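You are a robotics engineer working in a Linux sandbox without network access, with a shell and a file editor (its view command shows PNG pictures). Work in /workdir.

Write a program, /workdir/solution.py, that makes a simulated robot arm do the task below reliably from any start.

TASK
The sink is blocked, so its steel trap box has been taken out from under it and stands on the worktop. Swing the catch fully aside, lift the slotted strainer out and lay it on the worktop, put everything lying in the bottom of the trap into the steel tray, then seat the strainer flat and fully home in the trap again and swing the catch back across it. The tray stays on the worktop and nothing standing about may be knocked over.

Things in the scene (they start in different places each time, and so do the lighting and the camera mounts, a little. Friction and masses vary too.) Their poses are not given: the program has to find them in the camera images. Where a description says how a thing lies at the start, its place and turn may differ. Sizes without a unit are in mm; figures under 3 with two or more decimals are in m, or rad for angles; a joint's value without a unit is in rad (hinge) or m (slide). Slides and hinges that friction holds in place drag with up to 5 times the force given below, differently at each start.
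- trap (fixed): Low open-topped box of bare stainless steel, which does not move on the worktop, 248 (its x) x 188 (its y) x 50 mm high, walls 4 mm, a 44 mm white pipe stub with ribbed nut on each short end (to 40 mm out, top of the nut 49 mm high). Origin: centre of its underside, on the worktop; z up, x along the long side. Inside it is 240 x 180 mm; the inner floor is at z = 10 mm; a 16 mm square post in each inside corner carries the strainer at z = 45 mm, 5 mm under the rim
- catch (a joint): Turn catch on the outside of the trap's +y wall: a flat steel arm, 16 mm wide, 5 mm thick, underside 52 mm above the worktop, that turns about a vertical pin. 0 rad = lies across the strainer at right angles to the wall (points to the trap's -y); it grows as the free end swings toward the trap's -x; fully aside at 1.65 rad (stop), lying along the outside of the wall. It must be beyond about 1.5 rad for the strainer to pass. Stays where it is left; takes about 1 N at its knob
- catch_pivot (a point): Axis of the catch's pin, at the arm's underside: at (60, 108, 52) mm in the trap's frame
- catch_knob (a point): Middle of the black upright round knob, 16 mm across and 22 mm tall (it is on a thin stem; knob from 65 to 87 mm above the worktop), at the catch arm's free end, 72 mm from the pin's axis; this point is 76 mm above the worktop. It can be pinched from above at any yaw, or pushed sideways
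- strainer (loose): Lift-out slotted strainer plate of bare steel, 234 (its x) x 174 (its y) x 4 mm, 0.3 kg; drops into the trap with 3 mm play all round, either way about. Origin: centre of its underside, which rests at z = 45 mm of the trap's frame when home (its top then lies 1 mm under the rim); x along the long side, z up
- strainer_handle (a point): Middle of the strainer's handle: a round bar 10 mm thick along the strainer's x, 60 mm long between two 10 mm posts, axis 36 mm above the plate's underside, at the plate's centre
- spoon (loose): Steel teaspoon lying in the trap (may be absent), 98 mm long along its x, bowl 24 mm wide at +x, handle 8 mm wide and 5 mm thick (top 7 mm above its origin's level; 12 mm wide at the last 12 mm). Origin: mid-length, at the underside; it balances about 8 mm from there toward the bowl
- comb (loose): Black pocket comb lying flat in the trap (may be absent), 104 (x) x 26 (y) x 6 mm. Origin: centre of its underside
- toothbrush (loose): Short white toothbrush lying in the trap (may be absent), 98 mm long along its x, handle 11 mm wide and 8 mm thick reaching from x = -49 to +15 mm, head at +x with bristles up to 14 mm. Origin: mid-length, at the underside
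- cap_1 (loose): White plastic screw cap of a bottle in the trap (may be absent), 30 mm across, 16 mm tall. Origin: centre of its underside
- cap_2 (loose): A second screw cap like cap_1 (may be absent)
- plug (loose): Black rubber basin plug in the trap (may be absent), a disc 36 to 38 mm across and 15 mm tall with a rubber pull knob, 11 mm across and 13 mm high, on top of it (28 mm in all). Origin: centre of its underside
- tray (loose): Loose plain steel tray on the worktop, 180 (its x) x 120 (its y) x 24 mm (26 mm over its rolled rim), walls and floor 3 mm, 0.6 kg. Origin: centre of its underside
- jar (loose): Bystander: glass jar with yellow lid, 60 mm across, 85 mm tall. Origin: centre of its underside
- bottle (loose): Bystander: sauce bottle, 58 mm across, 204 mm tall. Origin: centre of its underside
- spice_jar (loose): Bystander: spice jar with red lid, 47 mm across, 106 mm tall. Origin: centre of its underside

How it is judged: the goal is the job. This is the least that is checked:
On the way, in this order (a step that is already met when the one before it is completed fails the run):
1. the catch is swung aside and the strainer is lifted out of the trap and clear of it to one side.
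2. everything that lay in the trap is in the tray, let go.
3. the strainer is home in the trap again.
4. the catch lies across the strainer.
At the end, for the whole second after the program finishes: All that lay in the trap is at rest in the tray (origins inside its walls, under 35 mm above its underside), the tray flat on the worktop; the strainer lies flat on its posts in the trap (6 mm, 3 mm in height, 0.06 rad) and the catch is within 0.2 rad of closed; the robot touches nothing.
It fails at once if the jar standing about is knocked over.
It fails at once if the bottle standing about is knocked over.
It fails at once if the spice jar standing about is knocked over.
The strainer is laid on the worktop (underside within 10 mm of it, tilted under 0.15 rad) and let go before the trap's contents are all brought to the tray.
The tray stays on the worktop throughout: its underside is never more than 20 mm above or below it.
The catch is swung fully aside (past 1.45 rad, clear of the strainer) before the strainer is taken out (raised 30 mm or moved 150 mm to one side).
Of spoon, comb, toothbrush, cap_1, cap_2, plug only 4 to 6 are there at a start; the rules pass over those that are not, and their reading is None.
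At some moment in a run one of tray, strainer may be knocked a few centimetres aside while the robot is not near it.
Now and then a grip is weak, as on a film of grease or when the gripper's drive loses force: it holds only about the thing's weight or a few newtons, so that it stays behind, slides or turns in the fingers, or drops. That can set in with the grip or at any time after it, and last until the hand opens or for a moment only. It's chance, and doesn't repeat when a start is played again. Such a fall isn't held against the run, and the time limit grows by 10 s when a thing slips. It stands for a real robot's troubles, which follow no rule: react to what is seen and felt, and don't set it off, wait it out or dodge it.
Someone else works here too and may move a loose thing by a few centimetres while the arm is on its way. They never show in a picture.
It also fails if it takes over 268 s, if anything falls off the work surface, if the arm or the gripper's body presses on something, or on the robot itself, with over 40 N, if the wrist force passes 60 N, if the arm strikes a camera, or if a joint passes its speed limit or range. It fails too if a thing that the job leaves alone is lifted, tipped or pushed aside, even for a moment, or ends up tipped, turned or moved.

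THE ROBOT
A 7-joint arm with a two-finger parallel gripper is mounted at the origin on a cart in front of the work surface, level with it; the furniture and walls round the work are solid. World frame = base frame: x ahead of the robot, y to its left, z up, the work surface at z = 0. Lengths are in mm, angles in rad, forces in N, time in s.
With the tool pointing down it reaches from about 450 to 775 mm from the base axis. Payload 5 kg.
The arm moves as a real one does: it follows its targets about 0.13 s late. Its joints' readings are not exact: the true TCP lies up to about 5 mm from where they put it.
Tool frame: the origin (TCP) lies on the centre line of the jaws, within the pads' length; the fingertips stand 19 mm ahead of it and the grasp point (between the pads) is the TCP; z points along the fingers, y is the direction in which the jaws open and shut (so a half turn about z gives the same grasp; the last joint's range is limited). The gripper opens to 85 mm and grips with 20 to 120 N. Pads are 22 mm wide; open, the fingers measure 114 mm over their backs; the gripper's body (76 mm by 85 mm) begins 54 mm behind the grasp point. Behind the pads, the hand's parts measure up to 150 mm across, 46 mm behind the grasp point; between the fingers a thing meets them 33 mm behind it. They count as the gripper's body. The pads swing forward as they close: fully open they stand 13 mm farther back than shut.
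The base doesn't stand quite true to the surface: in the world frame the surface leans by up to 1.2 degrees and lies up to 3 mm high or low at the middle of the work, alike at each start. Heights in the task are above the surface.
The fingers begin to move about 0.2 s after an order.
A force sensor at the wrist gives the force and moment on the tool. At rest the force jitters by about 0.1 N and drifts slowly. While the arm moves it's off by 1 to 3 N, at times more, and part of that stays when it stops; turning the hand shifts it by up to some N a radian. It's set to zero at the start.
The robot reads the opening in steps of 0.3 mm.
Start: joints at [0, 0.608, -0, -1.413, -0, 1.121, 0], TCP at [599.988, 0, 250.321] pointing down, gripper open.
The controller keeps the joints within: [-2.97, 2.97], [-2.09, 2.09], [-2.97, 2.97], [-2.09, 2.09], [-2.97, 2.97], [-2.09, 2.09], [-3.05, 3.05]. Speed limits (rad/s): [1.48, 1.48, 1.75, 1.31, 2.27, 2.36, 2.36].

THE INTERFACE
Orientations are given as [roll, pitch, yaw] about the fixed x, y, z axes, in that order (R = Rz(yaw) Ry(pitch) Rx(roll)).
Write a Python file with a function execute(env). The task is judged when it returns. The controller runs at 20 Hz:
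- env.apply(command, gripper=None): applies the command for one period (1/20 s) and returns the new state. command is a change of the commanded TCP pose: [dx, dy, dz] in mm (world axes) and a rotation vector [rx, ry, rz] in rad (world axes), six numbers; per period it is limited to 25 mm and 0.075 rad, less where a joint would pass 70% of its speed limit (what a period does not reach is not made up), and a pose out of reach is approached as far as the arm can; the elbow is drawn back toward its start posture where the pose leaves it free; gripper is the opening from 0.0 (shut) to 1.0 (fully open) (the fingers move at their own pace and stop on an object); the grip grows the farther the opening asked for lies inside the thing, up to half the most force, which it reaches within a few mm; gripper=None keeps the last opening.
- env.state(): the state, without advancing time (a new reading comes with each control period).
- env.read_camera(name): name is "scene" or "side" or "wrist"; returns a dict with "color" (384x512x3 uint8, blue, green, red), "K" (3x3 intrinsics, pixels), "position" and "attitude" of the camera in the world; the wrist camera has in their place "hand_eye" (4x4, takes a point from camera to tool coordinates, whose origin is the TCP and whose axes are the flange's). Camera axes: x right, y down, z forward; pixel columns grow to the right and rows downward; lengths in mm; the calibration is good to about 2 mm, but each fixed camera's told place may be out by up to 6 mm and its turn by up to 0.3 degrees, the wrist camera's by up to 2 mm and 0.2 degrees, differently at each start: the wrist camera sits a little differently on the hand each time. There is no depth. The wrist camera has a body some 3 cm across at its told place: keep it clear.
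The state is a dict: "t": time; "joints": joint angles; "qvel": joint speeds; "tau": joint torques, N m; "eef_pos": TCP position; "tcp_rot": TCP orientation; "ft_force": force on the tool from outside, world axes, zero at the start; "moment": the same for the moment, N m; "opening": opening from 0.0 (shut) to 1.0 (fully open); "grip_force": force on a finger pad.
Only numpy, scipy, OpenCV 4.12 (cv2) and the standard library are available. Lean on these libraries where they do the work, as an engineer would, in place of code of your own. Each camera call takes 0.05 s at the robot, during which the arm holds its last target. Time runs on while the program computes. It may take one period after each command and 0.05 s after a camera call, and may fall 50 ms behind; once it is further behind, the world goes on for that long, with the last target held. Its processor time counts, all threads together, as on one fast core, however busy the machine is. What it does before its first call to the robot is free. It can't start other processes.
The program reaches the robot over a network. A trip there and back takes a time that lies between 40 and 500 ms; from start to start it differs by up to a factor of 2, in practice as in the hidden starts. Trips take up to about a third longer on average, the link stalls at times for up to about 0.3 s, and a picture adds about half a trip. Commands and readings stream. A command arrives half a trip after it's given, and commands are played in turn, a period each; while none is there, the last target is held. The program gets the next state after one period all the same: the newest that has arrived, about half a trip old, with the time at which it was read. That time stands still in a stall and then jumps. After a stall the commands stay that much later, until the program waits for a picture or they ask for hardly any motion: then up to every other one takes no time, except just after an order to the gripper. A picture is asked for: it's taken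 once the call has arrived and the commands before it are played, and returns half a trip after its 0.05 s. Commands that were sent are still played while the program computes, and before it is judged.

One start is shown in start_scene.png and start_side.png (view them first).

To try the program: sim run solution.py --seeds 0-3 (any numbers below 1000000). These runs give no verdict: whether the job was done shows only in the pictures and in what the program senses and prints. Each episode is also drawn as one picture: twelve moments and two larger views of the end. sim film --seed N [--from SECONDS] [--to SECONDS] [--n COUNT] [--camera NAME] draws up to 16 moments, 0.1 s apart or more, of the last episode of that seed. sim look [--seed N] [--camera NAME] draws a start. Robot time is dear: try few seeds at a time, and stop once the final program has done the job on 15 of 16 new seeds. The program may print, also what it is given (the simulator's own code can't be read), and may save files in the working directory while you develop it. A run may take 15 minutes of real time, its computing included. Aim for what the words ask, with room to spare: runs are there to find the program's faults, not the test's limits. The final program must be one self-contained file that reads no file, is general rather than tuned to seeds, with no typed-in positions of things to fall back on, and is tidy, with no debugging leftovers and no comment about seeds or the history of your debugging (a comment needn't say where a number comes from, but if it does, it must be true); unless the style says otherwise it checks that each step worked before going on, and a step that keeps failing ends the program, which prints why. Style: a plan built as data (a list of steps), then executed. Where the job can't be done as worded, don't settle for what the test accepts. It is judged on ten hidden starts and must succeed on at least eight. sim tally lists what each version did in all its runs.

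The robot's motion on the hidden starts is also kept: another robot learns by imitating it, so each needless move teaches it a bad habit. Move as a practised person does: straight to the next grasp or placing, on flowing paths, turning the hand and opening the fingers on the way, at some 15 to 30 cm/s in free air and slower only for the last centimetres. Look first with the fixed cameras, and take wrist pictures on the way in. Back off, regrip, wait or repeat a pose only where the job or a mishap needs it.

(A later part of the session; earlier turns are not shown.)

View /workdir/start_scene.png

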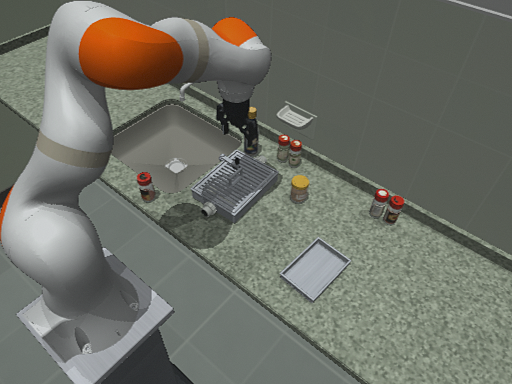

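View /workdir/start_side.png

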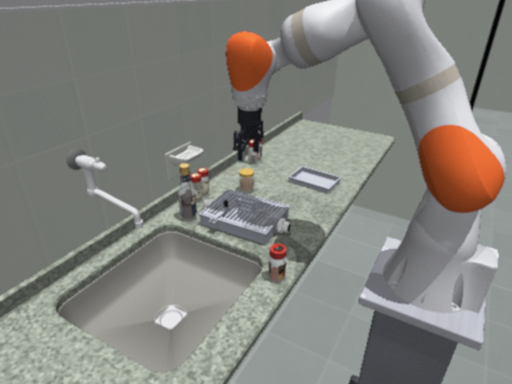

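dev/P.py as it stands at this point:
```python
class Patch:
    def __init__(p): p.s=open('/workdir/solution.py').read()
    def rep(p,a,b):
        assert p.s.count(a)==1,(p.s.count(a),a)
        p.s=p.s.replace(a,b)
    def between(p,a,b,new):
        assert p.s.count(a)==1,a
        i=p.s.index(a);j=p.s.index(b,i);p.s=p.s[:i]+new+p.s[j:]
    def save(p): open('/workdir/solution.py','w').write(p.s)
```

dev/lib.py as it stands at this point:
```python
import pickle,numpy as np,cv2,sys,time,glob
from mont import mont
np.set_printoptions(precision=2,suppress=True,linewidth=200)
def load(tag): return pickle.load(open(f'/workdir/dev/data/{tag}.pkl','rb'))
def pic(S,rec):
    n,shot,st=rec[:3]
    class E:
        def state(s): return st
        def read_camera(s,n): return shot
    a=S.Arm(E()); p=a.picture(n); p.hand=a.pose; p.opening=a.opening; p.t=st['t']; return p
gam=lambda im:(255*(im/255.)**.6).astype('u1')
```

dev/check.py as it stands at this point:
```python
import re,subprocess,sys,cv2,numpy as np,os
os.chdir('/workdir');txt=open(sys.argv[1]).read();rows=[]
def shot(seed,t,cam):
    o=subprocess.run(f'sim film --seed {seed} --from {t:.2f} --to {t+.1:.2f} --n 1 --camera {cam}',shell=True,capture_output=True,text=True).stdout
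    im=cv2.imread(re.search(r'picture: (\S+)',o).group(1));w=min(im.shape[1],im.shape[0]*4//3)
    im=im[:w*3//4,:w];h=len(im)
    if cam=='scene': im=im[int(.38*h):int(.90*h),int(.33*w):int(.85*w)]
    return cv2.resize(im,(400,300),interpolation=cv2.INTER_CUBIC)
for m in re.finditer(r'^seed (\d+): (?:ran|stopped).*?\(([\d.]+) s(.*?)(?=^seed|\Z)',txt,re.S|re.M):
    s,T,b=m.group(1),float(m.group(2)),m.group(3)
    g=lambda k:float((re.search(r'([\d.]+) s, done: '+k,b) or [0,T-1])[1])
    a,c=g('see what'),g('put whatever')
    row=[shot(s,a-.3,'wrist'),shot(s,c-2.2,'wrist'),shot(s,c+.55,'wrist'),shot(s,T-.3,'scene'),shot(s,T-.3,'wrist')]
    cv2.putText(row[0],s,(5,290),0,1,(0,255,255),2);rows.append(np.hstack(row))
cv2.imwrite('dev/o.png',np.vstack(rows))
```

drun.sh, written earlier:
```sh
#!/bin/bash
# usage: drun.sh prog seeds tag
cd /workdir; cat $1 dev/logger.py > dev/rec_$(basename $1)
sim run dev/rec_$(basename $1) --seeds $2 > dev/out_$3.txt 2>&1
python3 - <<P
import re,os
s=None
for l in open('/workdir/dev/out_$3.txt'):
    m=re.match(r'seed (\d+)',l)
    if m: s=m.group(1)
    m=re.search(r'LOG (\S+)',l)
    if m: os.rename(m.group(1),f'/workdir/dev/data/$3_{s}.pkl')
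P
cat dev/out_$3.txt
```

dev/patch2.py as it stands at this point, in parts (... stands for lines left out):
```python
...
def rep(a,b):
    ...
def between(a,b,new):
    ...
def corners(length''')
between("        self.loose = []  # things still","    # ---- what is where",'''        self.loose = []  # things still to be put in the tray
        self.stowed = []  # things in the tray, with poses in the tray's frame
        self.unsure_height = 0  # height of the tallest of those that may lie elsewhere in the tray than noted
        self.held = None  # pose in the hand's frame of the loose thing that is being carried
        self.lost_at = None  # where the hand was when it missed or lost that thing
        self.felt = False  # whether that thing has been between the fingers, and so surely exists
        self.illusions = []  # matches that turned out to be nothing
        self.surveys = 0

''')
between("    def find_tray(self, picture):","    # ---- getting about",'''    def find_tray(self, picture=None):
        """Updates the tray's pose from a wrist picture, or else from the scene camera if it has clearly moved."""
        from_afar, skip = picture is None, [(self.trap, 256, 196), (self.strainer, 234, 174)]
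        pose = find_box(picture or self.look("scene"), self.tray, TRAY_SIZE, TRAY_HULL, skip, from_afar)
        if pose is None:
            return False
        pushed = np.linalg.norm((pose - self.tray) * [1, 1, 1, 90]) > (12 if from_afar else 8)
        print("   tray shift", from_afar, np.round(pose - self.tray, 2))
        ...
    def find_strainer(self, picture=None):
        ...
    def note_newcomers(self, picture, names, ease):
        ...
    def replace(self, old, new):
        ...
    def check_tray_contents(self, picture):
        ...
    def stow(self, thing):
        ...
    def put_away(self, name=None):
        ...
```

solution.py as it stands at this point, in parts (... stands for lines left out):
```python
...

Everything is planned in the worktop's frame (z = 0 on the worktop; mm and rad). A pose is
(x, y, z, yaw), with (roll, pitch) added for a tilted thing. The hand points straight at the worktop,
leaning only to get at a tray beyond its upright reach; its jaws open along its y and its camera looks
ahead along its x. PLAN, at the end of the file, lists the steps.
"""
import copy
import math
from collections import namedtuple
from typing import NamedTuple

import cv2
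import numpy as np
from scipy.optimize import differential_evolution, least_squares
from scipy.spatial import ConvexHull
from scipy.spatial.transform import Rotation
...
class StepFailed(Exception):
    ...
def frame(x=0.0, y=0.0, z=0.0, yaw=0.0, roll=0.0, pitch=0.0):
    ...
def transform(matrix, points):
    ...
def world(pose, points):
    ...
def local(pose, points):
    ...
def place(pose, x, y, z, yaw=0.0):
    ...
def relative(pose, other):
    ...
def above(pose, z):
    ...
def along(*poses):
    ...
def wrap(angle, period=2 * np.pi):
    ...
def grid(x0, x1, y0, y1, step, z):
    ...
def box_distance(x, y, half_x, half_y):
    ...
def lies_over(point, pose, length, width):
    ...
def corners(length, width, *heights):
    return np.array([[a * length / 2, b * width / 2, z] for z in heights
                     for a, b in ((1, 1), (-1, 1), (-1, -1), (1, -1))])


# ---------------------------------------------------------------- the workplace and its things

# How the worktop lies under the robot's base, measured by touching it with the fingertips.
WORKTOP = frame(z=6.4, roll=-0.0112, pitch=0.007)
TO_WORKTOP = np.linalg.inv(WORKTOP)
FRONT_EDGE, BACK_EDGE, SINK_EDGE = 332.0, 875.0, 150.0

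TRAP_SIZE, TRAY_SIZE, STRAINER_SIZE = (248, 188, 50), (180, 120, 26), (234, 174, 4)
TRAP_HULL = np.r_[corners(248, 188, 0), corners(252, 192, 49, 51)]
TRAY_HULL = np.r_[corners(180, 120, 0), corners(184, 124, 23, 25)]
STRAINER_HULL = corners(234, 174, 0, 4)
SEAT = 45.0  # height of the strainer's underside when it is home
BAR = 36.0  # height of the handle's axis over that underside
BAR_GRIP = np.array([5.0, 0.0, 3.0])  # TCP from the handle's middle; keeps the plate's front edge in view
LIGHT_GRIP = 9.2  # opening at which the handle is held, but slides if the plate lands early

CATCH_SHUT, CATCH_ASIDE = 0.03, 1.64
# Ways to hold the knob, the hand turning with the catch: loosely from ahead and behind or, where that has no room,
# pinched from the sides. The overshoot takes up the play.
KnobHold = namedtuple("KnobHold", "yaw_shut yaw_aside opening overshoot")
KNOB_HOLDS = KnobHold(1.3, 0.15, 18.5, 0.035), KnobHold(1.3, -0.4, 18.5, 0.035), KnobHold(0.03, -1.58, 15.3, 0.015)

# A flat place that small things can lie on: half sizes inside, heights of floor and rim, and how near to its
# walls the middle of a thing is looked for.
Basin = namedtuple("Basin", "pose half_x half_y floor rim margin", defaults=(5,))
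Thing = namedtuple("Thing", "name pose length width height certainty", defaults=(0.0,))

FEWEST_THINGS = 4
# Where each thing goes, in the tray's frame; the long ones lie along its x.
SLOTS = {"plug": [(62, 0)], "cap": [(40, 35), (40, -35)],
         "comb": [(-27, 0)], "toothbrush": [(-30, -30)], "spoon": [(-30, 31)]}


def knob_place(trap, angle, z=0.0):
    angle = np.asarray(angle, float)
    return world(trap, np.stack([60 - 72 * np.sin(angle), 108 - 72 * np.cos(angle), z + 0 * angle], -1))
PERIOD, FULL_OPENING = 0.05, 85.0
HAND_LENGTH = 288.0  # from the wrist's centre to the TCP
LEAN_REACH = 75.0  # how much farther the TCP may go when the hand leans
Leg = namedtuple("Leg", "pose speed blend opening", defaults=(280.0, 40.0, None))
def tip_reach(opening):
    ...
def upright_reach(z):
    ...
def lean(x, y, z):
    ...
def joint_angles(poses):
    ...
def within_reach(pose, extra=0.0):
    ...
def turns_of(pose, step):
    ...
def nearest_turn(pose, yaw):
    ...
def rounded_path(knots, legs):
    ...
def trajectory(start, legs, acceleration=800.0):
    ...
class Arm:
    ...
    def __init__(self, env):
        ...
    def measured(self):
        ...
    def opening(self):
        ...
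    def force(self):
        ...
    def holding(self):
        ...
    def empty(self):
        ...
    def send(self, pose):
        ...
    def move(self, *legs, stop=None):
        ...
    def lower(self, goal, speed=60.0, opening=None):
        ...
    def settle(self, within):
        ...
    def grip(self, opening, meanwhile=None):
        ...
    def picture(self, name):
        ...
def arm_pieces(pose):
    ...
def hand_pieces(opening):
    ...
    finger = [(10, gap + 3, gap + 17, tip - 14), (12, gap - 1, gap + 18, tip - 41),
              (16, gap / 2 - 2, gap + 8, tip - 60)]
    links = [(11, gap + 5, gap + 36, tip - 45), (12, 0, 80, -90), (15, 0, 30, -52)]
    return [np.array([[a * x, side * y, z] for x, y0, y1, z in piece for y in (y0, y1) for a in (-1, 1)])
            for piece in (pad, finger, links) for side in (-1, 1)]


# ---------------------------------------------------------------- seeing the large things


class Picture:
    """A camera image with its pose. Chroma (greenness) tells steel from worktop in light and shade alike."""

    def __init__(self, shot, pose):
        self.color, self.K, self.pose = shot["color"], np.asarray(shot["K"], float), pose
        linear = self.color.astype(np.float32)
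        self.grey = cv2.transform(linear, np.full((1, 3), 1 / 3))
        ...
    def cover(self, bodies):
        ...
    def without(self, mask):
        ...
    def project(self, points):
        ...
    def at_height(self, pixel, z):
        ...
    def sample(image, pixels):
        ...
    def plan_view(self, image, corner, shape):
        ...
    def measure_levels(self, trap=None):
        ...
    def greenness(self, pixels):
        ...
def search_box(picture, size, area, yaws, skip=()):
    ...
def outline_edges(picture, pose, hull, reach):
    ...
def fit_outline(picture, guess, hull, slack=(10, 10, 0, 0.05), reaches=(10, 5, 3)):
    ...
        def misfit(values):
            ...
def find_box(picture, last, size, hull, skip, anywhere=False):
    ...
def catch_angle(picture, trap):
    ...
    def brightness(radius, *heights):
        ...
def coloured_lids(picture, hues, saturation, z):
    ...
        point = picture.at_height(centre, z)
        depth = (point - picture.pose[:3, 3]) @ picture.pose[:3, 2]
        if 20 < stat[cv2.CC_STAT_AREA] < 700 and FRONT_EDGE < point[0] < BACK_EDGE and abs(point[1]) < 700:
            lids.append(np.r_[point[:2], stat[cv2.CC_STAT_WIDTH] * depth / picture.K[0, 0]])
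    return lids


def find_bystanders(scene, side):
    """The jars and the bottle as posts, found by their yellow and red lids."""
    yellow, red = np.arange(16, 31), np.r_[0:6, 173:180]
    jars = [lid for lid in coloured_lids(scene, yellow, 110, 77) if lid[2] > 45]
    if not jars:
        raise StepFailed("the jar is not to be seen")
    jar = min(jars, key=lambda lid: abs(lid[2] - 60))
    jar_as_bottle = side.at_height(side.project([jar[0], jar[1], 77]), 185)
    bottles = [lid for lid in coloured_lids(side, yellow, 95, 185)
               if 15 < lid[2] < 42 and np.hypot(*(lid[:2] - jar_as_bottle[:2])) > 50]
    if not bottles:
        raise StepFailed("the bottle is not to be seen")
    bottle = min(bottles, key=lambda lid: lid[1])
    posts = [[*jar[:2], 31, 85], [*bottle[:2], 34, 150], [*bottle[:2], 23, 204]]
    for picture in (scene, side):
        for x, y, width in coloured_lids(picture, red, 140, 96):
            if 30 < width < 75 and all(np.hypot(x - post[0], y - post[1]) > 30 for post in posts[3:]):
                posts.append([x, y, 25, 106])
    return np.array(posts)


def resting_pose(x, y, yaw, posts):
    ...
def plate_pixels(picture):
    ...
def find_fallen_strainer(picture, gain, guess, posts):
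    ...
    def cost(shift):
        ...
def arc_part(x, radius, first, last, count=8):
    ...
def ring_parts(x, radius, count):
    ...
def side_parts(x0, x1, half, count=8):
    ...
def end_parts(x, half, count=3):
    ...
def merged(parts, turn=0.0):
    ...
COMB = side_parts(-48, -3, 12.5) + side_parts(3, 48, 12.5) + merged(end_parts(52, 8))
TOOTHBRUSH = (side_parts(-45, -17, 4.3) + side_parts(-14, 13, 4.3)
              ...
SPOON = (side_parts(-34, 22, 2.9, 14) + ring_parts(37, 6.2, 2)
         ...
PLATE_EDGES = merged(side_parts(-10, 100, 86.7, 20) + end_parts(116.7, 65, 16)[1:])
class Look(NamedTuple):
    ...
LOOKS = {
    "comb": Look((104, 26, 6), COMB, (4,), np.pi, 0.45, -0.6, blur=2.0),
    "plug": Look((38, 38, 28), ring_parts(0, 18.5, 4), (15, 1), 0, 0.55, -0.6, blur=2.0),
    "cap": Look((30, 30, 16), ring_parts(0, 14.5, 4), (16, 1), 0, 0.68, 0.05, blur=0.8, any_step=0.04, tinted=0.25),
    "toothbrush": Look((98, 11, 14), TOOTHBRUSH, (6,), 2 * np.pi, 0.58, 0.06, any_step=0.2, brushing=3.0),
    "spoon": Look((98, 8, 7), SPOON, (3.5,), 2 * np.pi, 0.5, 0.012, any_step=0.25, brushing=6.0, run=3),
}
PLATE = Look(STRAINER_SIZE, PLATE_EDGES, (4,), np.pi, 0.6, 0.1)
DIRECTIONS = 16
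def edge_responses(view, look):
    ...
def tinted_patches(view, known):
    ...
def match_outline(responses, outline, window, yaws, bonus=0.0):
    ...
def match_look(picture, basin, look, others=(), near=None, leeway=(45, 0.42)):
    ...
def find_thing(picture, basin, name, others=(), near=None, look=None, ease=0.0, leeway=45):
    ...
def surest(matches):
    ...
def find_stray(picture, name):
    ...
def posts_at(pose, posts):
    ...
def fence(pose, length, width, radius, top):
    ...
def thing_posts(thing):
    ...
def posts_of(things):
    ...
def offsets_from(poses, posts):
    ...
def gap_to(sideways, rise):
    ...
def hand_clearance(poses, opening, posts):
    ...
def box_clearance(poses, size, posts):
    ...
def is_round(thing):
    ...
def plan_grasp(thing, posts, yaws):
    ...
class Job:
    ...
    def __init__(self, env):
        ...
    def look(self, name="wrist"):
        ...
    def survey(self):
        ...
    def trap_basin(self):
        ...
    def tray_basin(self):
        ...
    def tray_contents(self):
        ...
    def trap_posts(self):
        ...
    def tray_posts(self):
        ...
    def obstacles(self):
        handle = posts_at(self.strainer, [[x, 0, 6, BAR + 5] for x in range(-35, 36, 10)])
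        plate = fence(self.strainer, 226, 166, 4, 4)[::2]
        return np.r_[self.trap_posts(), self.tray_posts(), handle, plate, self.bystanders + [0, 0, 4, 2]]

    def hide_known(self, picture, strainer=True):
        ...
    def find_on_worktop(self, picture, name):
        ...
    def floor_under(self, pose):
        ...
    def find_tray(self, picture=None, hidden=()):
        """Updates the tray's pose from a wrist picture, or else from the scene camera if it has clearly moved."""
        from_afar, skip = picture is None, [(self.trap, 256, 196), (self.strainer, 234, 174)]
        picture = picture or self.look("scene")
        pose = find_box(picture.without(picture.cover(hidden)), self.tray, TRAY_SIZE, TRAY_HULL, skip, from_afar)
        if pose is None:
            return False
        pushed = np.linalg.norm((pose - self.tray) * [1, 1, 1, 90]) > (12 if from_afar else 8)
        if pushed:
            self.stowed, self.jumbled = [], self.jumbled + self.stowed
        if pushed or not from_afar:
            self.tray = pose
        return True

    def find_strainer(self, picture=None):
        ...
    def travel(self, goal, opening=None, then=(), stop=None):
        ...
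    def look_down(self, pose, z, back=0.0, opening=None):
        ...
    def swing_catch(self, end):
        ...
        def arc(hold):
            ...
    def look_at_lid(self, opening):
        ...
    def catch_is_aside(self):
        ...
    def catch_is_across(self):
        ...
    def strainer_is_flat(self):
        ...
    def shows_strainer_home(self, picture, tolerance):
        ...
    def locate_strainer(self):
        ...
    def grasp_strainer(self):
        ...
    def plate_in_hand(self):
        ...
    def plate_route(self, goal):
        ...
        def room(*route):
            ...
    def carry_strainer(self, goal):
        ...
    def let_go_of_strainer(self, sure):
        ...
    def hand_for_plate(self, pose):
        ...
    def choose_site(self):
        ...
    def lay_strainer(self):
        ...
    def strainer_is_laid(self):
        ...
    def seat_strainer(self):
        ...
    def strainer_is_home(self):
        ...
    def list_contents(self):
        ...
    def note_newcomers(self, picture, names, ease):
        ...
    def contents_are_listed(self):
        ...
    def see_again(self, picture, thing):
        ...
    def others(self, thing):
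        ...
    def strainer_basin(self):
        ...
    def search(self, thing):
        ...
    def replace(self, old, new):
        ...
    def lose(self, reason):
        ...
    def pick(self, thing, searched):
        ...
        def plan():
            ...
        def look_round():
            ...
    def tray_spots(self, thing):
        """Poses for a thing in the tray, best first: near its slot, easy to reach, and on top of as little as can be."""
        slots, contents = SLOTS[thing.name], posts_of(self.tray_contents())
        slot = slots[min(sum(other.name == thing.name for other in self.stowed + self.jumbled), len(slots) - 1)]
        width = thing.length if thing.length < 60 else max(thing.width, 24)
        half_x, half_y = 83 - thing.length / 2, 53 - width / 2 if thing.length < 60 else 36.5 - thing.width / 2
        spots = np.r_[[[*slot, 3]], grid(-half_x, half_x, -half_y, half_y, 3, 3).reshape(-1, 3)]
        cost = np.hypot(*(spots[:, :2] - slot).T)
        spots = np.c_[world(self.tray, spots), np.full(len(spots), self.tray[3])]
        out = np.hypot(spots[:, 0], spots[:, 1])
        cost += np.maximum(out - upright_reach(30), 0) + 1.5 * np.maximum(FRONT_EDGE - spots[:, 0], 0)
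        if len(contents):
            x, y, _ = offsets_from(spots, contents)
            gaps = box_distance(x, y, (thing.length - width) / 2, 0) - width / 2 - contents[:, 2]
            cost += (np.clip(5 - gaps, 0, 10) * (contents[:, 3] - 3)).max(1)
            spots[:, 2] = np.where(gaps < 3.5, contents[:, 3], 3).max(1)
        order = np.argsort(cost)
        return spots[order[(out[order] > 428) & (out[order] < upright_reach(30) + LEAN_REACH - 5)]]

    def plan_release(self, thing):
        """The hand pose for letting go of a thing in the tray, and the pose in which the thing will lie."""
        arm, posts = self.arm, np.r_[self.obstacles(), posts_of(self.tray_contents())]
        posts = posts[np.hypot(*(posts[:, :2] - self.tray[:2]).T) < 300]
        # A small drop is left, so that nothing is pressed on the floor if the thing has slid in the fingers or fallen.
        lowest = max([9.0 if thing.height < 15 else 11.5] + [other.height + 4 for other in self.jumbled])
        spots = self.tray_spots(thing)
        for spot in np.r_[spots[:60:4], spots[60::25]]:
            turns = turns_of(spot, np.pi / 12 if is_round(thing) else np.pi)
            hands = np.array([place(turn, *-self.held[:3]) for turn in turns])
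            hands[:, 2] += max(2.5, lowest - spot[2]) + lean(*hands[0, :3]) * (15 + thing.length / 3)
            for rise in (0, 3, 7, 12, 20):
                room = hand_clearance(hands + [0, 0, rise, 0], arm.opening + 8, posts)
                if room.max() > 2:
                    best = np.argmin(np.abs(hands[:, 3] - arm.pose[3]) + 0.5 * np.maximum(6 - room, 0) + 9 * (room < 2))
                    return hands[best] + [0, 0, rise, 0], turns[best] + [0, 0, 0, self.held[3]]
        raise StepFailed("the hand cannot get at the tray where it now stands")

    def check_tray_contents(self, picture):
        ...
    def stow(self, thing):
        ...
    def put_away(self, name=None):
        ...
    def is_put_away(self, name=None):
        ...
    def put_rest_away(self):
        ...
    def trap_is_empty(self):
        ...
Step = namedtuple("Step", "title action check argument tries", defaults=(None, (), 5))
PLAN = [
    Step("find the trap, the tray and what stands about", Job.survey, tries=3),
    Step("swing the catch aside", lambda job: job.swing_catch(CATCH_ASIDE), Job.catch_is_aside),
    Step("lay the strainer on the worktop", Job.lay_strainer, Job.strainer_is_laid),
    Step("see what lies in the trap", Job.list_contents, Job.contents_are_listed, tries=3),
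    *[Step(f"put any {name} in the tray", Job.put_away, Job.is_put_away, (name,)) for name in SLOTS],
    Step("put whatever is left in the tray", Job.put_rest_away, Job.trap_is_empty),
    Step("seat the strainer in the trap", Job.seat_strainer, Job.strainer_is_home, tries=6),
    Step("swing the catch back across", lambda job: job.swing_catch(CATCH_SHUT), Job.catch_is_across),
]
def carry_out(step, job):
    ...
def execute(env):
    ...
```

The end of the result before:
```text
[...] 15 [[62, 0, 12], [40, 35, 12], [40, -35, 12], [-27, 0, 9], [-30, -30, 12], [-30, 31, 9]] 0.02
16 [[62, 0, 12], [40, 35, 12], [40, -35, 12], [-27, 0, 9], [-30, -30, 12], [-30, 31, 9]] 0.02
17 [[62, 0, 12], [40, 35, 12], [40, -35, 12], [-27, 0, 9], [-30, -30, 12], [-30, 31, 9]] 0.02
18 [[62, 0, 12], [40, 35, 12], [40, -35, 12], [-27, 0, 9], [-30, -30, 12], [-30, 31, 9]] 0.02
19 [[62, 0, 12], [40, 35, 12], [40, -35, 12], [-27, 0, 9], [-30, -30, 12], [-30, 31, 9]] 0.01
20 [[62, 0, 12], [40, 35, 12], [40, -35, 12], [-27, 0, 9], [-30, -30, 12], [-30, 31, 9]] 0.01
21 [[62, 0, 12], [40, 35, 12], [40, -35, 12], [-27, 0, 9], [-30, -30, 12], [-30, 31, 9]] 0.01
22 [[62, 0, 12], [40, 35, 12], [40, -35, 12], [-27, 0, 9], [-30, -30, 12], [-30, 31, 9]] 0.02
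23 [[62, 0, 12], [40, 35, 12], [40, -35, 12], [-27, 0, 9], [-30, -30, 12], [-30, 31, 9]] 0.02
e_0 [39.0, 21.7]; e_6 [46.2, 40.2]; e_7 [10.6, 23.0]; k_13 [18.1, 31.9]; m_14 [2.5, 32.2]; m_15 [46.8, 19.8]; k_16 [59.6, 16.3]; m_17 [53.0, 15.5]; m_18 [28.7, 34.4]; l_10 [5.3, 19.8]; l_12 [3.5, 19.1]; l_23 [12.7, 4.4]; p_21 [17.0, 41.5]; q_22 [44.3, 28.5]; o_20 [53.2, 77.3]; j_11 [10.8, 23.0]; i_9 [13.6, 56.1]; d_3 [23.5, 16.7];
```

```bash
cd /workdir/dev && python3 - <<'E'
from P import *
p=Patch();rep=p.rep;between=p.between
rep("self.bystanders + [0, 0, 4, 2]]","self.bystanders + [0, 0, 7, 3]]")
rep('"comb": [(-27, 0)], "toothbrush": [(-30, -30)], "spoon": [(-30, 31)]','"comb": [(-27, 2)], "toothbrush": [(-30, -30)], "spoon": [(-30, 32)]')
rep("Poses for a thing in the tray, best first: near its slot, easy to reach, and on top of as little as can be.","Poses for a thing in the tray, best first: near its slot, easy to reach, and on as little as can be.")
between("        for spot in np.r_[spots[:60:4], spots[60::25]]:","        raise StepFailed(\"the hand cannot get",'''        for rises, spot in itertools.product(((0, 3, 7), (13, 20)), np.r_[spots[:60:4], spots[60::25]]):
            turns = turns_of(spot, np.pi / 12 if is_round(thing) else np.pi)
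            hands = np.array([place(turn, *-self.held[:3]) for turn in turns])
            hands[:, 2] += max(2.5, lowest - spot[2]) + lean(*hands[0, :3]) * (15 + thing.length / 3)
            for rise in rises:
                room = hand_clearance(hands + [0, 0, rise, 0], arm.opening + 8, posts)
                if room.max() > 2:
                    best = np.argmin(np.abs(hands[:, 3] - arm.pose[3]) + 0.5 * np.maximum(6 - room, 0) + 9 * (room < 2))
                    return hands[best] + [0, 0, rise, 0], turns[best] + [0, 0, 0, self.held[3]]
''')
rep("import math\n","import itertools\nimport math\n")
p.save()
E
awk 'length>120{print NR": "$0}' ../solution.py; python3 t31.py | sed -n '2,25p' | awk '{$1="";NF--;print}' | sort | uniq -c; cat > t32.py <<'E'
from lib import *
sys.path.insert(0,'/workdir');import solution as S
for tag in 'm_14 l_14 k_14 l_10 l_12 e_7 j_11 l_23 i_9'.split():
    r=load(tag);L=[]
    for rec in r['pics']:
        if rec[0]=='scene':
            l=[x for x in S.coloured_lids(pic(S,rec),np.arange(16,31),110,77) if x[2]>52]
            if l: L.append((round(rec[2]['t']),*min(l,key=lambda x:abs(x[2]-60))[:2].round(1).tolist()))
    print(tag,L[0],L[-3:])
E
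python3 t32.py
```

```text
      1  [[62, 0, 11], [40, 35, 12], [40, -35, 12], [-27, 2, 9], [-30, -30, 9], [-30, 32, 9]]
      2  [[62, 0, 12], [40, 35, 12], [40, -35, 12], [-27, 2, 9], [-28, -25, 18], [-30, 32, 9]]
     20  [[62, 0, 12], [40, 35, 12], [40, -35, 12], [-27, 2, 9], [-30, -30, 9], [-30, 32, 9]]
      1  [[62, 0, 12], [40, 35, 12], [40, -35, 12], [-27, 2, 9], [-34, -28, 16], [-30, 32, 9]]
m_14 (0, 678.2, -217.9) [(32, 677.1, -213.5), (36, 678.2, -217.8), (39, 675.1, -219.3)]
l_14 (0, 678.2, -217.9) [(33, 676.8, -213.5), (36, 678.1, -217.9), (40, 675.4, -219.3)]
k_14 (0, 678.2, -217.9) [(34, 676.7, -214.0), (38, 678.4, -217.7), (41, 672.7, -220.5)]
l_10 (0, 656.2, -284.2) [(38, 646.4, -287.1), (41, 656.2, -284.2), (44, 655.9, -283.7)]
l_12 (0, 685.4, -172.3) [(28, 701.9, -167.6), (35, 702.0, -167.6), (41, 701.4, -167.8)]
e_7 (0, 742.7, -178.2) [(48, 742.7, -178.2), (51, 742.6, -178.3), (56, 742.7, -178.3)]
j_11 (0, 657.7, -211.0) [(23, 657.8, -210.9), (30, 657.7, -211.0), (36, 657.8, -210.9)]
l_23 (0, 722.0, -165.6) [(35, 721.8, -165.6), (42, 721.8, -165.6), (48, 722.0, -165.6)]
i_9 (0, 681.0, -195.2) [(65, 680.8, -195.4), (65, 680.9, -195.1), (69, 680.8, -195.2)]
```

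```bash
cd /workdir/dev && python3 - <<'E'
from lib import *
sys.path.insert(0,'/workdir');import solution as S
r=load('l_12')
for rec in r['pics']:
    if rec[0]=='scene' and rec[2]['t']<30: print(round(rec[2]['t'],1),[x.round(1).tolist() for x in S.coloured_lids(pic(S,rec),np.arange(16,31),110,77) if x[2]>40])
E
sed -n '/^seed 12/,/put any plug/p' out_l.txt | grep "tray shift"; cd ..; sim film --seed 12 --from 13.3 --to 14.4 --n 12 --camera scene
```

```text
0.1 [[685.4, -172.3, 59.8]]
6.5 [[685.7, -172.2, 59.8]]
16.0 [[701.9, -167.5, 56.9]]
19.0 []
21.8 [[701.8, -167.5, 56.9]]
25.0 [[698.8, -180.3, 43.3]]
28.2 [[701.9, -167.6, 56.9]]
       tray shift True [ 0.01  0.    0.   -0.  ]
       tray shift True [61.08  7.5   0.    0.03]
       tray shift False [1.7  0.34 0.   0.01]
picture: /workdir/pics/part_75_12.png
```

```bash
cd /workdir/dev && python3 - <<'E'
from P import *
p=Patch();rep=p.rep;between=p.between
between("def find_bystanders(","    jar_as_bottle",'''def find_jar(scene):
    """(x, y) of the jar, found by its broad yellow lid, or None."""
    lids = [lid for lid in coloured_lids(scene, YELLOW, 110, 77) if lid[2] > 48]
    return min(lids, key=lambda lid: abs(lid[2] - 60))[:2] if lids else None


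def find_bystanders(scene, side):
    """The jar, the bottle and the red-lidded jars as posts, in that order."""
    jar = find_jar(scene)
    if jar is None:
        raise StepFailed("the jar is not to be seen")
''')
rep("coloured_lids(side, yellow, 95, 185)","coloured_lids(side, YELLOW, 95, 185)")
rep("coloured_lids(picture, red, 140, 96)","coloured_lids(picture, RED, 140, 96)")
rep("[[*jar[:2], 31, 85]","[[*jar, 31, 85]")
rep("side.project([jar[0], jar[1], 77])","side.project([*jar, 77])")
rep("# ---------------------------------------------------------------- seeing the large things\n","# ---------------------------------------------------------------- seeing the large things\n\nYELLOW, RED = np.arange(16, 31), np.r_[0:6, 173:180]  # hues\n")
rep('''            self.stowed, self.jumbled = [], self.jumbled + self.stowed
''','''            self.stowed, self.jumbled = [], self.jumbled + self.stowed
            jar = find_jar(picture) if from_afar else None
            if jar is not None and 8 < np.hypot(*(jar - self.bystanders[0, :2])) < 120:
                self.bystanders = np.r_[self.bystanders, [[*jar, 31, 85]]]  # the tray has shoved it
''')
p.save()
E
python3 - <<'E'
from lib import *
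sys.path.insert(0,'/workdir');import solution as S
W=[]
for s in range(24):
    r=load(f'start_{s}');W.append([round(x[2]) for x in S.coloured_lids(pic(S,('scene',r['scene'],r['state'])),S.YELLOW,110,77) if x[2]>40])
print(W)
E
cd ..; dev/drun.sh solution.py 104,21 r >/dev/null; grep -vE "done: (put|find|see|swing the catch as|lay|seat)|printed|drawn|LOG" dev/out_r.txt; python3 dev/check.py dev/out_r.txt; cd dev; python3 - <<'E'
from lib import *
from scipy.spatial.transform import Rotation as R
for tag in ('r_104','r_21'):
    st=load(tag)['steps'];L=[np.arccos(-R.from_euler('xyz',s[2]['tcp_rot']).as_matrix()[2,2]) for s in st]
    print(tag,'max lean',np.max(L).round(3),'max r',max(np.hypot(*s[2]['eef_pos'][:2]) for s in st).round(),'max rot cmd',max(np.linalg.norm(s[0][3:]) for s in st).round(4),'min elbow',min(abs(s[2]['joints'][3]) for s in st).round(2),'end lean',np.round(L[-1],3))
E
```

View /workdir/dev/o.png

```text
[[60], [58], [59], [59], [59], [60], [60], [58], [62], [59], [60], [59], [60], [60], [59], [60], [57], [59], [59], [58], [61], [61], [57], [58]]
seed 104: ran (64.41 s, 0.95 s of it while the program computed)
  peaks (forces smoothed over 0.04 s; joint_speed as a share of its limit): {'wrist_N': 18.51, 'joint_speed': 0.58}; upsets: ['tray knocked at 26.5 s']
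    63.0 s, done: swing the catch back across
seed 21: ran (66.52 s, 0.67 s of it while the program computed)
  peaks (forces smoothed over 0.04 s; joint_speed as a share of its limit): {'wrist_N': 17.04, 'joint_speed': 0.57}; upsets: ['tray knocked at 36.3 s']
    65.1 s, done: swing the catch back across
2 run
r_104 max lean 0.239 max r 874.0 max rot cmd 0.0663 min elbow 0.33 end lean 0.013
r_21 max lean 0.165 max r 853.0 max rot cmd 0.067 min elbow 0.35 end lean 0.013
```

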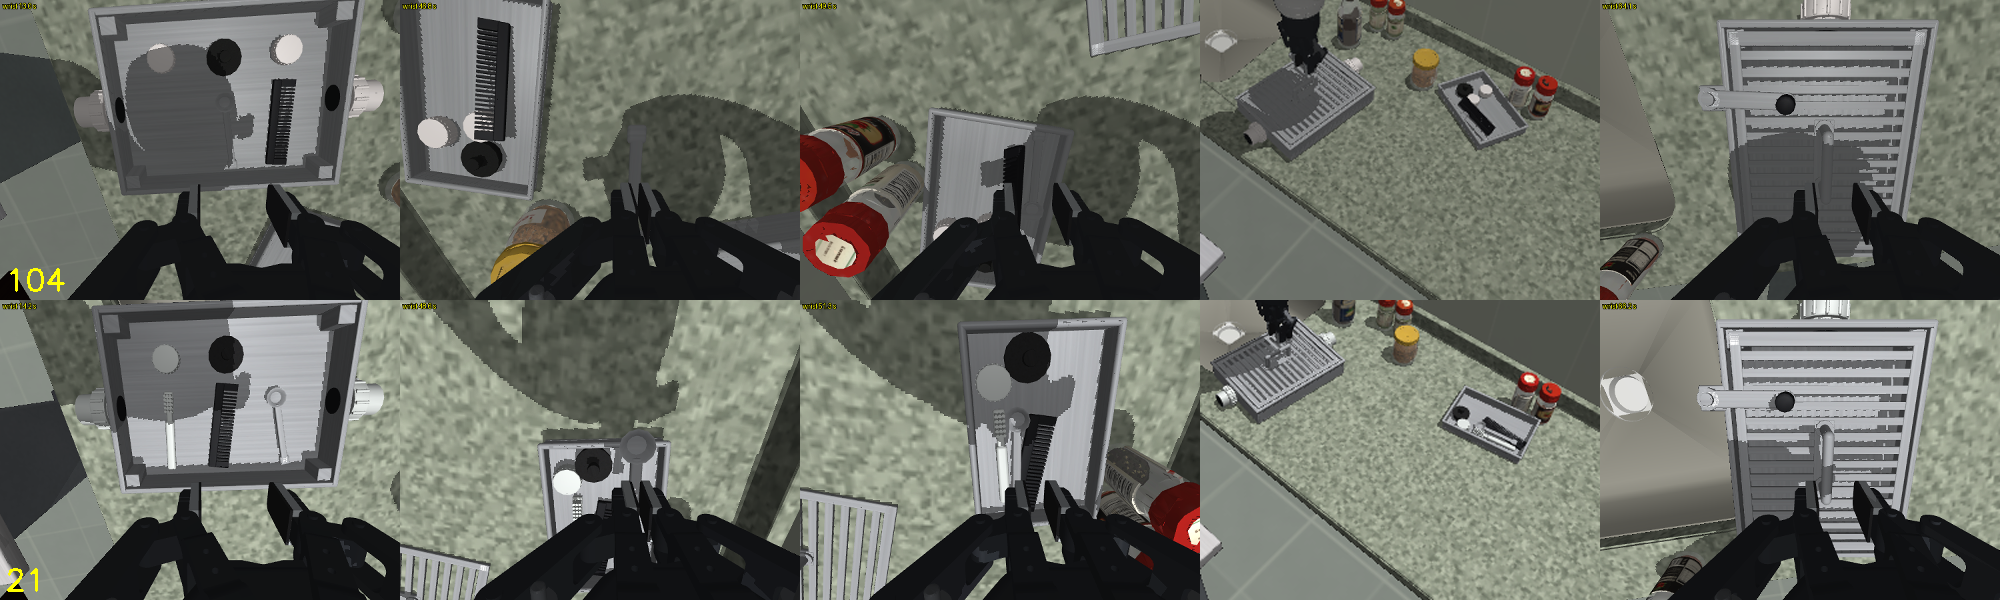

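```bash
cd /workdir; md5sum solution.py; F='done: (put|find|see|swing the catch as|lay|seat)|printed|drawn'; sim run solution.py --seeds 200-203 > dev/w1.txt 2>&1; grep -vE "$F" dev/w1.txt; python3 dev/check.py dev/w1.txt
```

View /workdir/dev/o.png

```text
cfc93fe56f78775fea5d46699db6ce53  solution.py
seed 200: ran (53.12 s, 0.91 s of it while the program computed)
  peaks (forces smoothed over 0.04 s; joint_speed as a share of its limit): {'wrist_N': 20.33, 'joint_speed': 0.53}
    51.8 s, done: swing the catch back across
seed 201: ran (53.56 s, 0.93 s of it while the program computed)
  peaks (forces smoothed over 0.04 s; joint_speed as a share of its limit): {'wrist_N': 20.55, 'joint_speed': 0.56}; upsets: ['strainer knocked at 12.4 s']
    52.2 s, done: swing the catch back across
seed 202: ran (61.88 s, 1.19 s of it while the program computed)
  peaks (forces smoothed over 0.04 s; joint_speed as a share of its limit): {'wrist_N': 13.83, 'joint_speed': 0.55}; upsets: ['tray knocked at 29.3 s']
    60.5 s, done: swing the catch back across
seed 203: ran (57.29 s, 0.72 s of it while the program computed)
  peaks (forces smoothed over 0.04 s; joint_speed as a share of its limit): {'wrist_N': 18.92, 'joint_speed': 0.56}; upsets: ['tray was moved 23 mm at 8.8 s', 'strainer knocked at 12.9 s']
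    56.0 s, done: swing the catch back across
4 run
```

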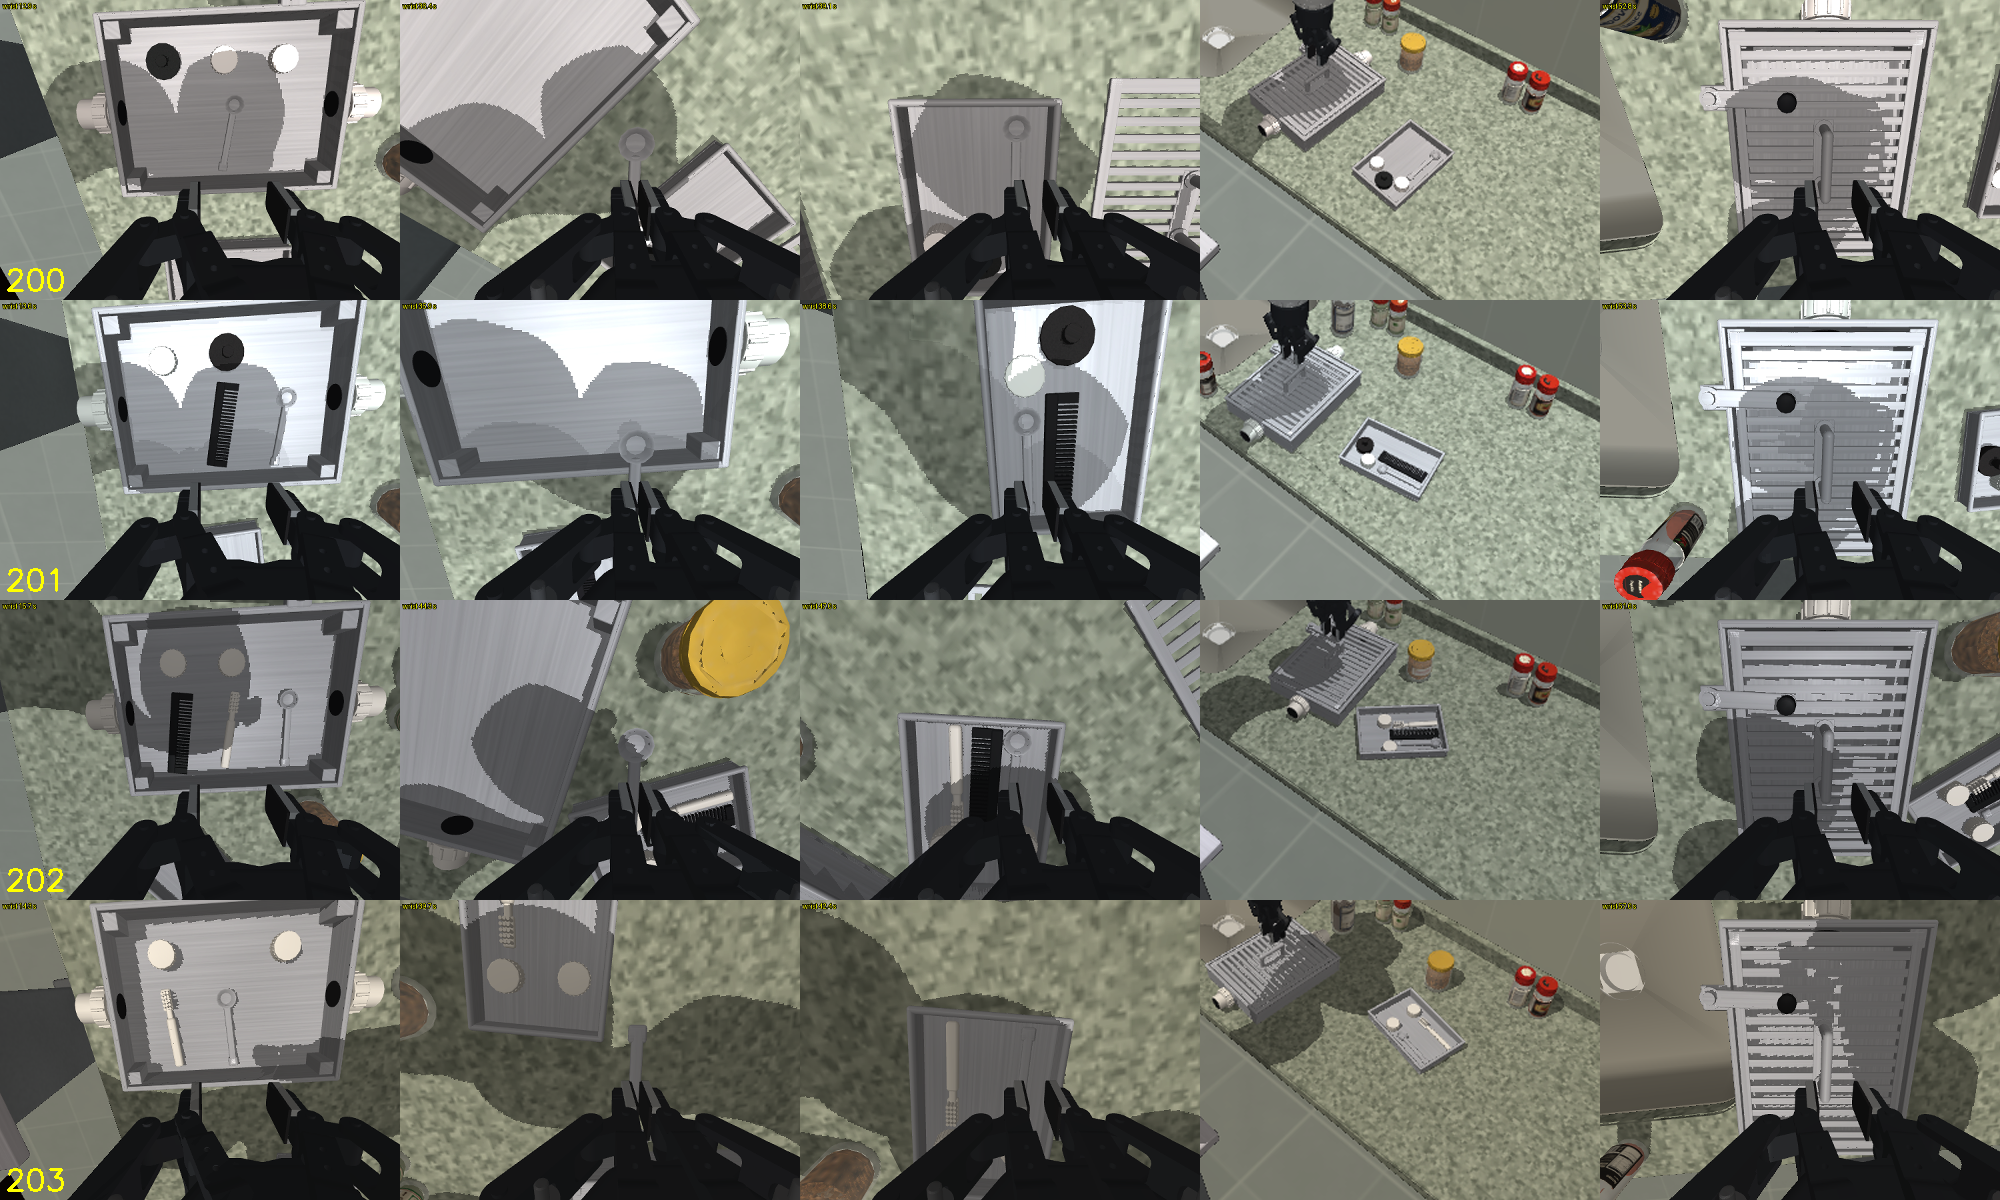

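```bash
cd /workdir; F='done: (put|find|see|swing the catch as|lay|seat)|printed|drawn'; sim run solution.py --seeds 204-207 > dev/w2.txt 2>&1; grep -vE "$F" dev/w2.txt; python3 dev/check.py dev/w2.txt
```

View /workdir/dev/o.png

```text
seed 204: ran (66.61 s, 0.42 s of it while the program computed)
  peaks (forces smoothed over 0.04 s; joint_speed as a share of its limit): {'wrist_N': 19.42, 'joint_speed': 0.57}; upsets: ['tray knocked at 21.8 s']
    65.3 s, done: swing the catch back across
seed 205: ran (65.4 s, 0.38 s of it while the program computed)
  peaks (forces smoothed over 0.04 s; joint_speed as a share of its limit): {'wrist_N': 16.83, 'joint_speed': 0.55}; upsets: ['tray was moved 21 mm at 8.6 s', 'tray knocked at 13.6 s']
    64.1 s, done: swing the catch back across
seed 206: ran (58.81 s, 0.63 s of it while the program computed)
  peaks (forces smoothed over 0.04 s; joint_speed as a share of its limit): {'wrist_N': 16.17, 'joint_speed': 0.58}; upsets: ['tray was moved 22 mm at 7.6 s']
    57.5 s, done: swing the catch back across
seed 207: ran (62.3 s, 1.19 s of it while the program computed)
  peaks (forces smoothed over 0.04 s; joint_speed as a share of its limit): {'wrist_N': 14.08, 'joint_speed': 0.56}; upsets: ['tray was moved 16 mm at 2.0 s', 'strainer knocked at 40.0 s']
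    7.4 s, lay the strainer on the worktop: the strainer did not come along in the fingers
    61.0 s, done: swing the catch back across
4 run
```

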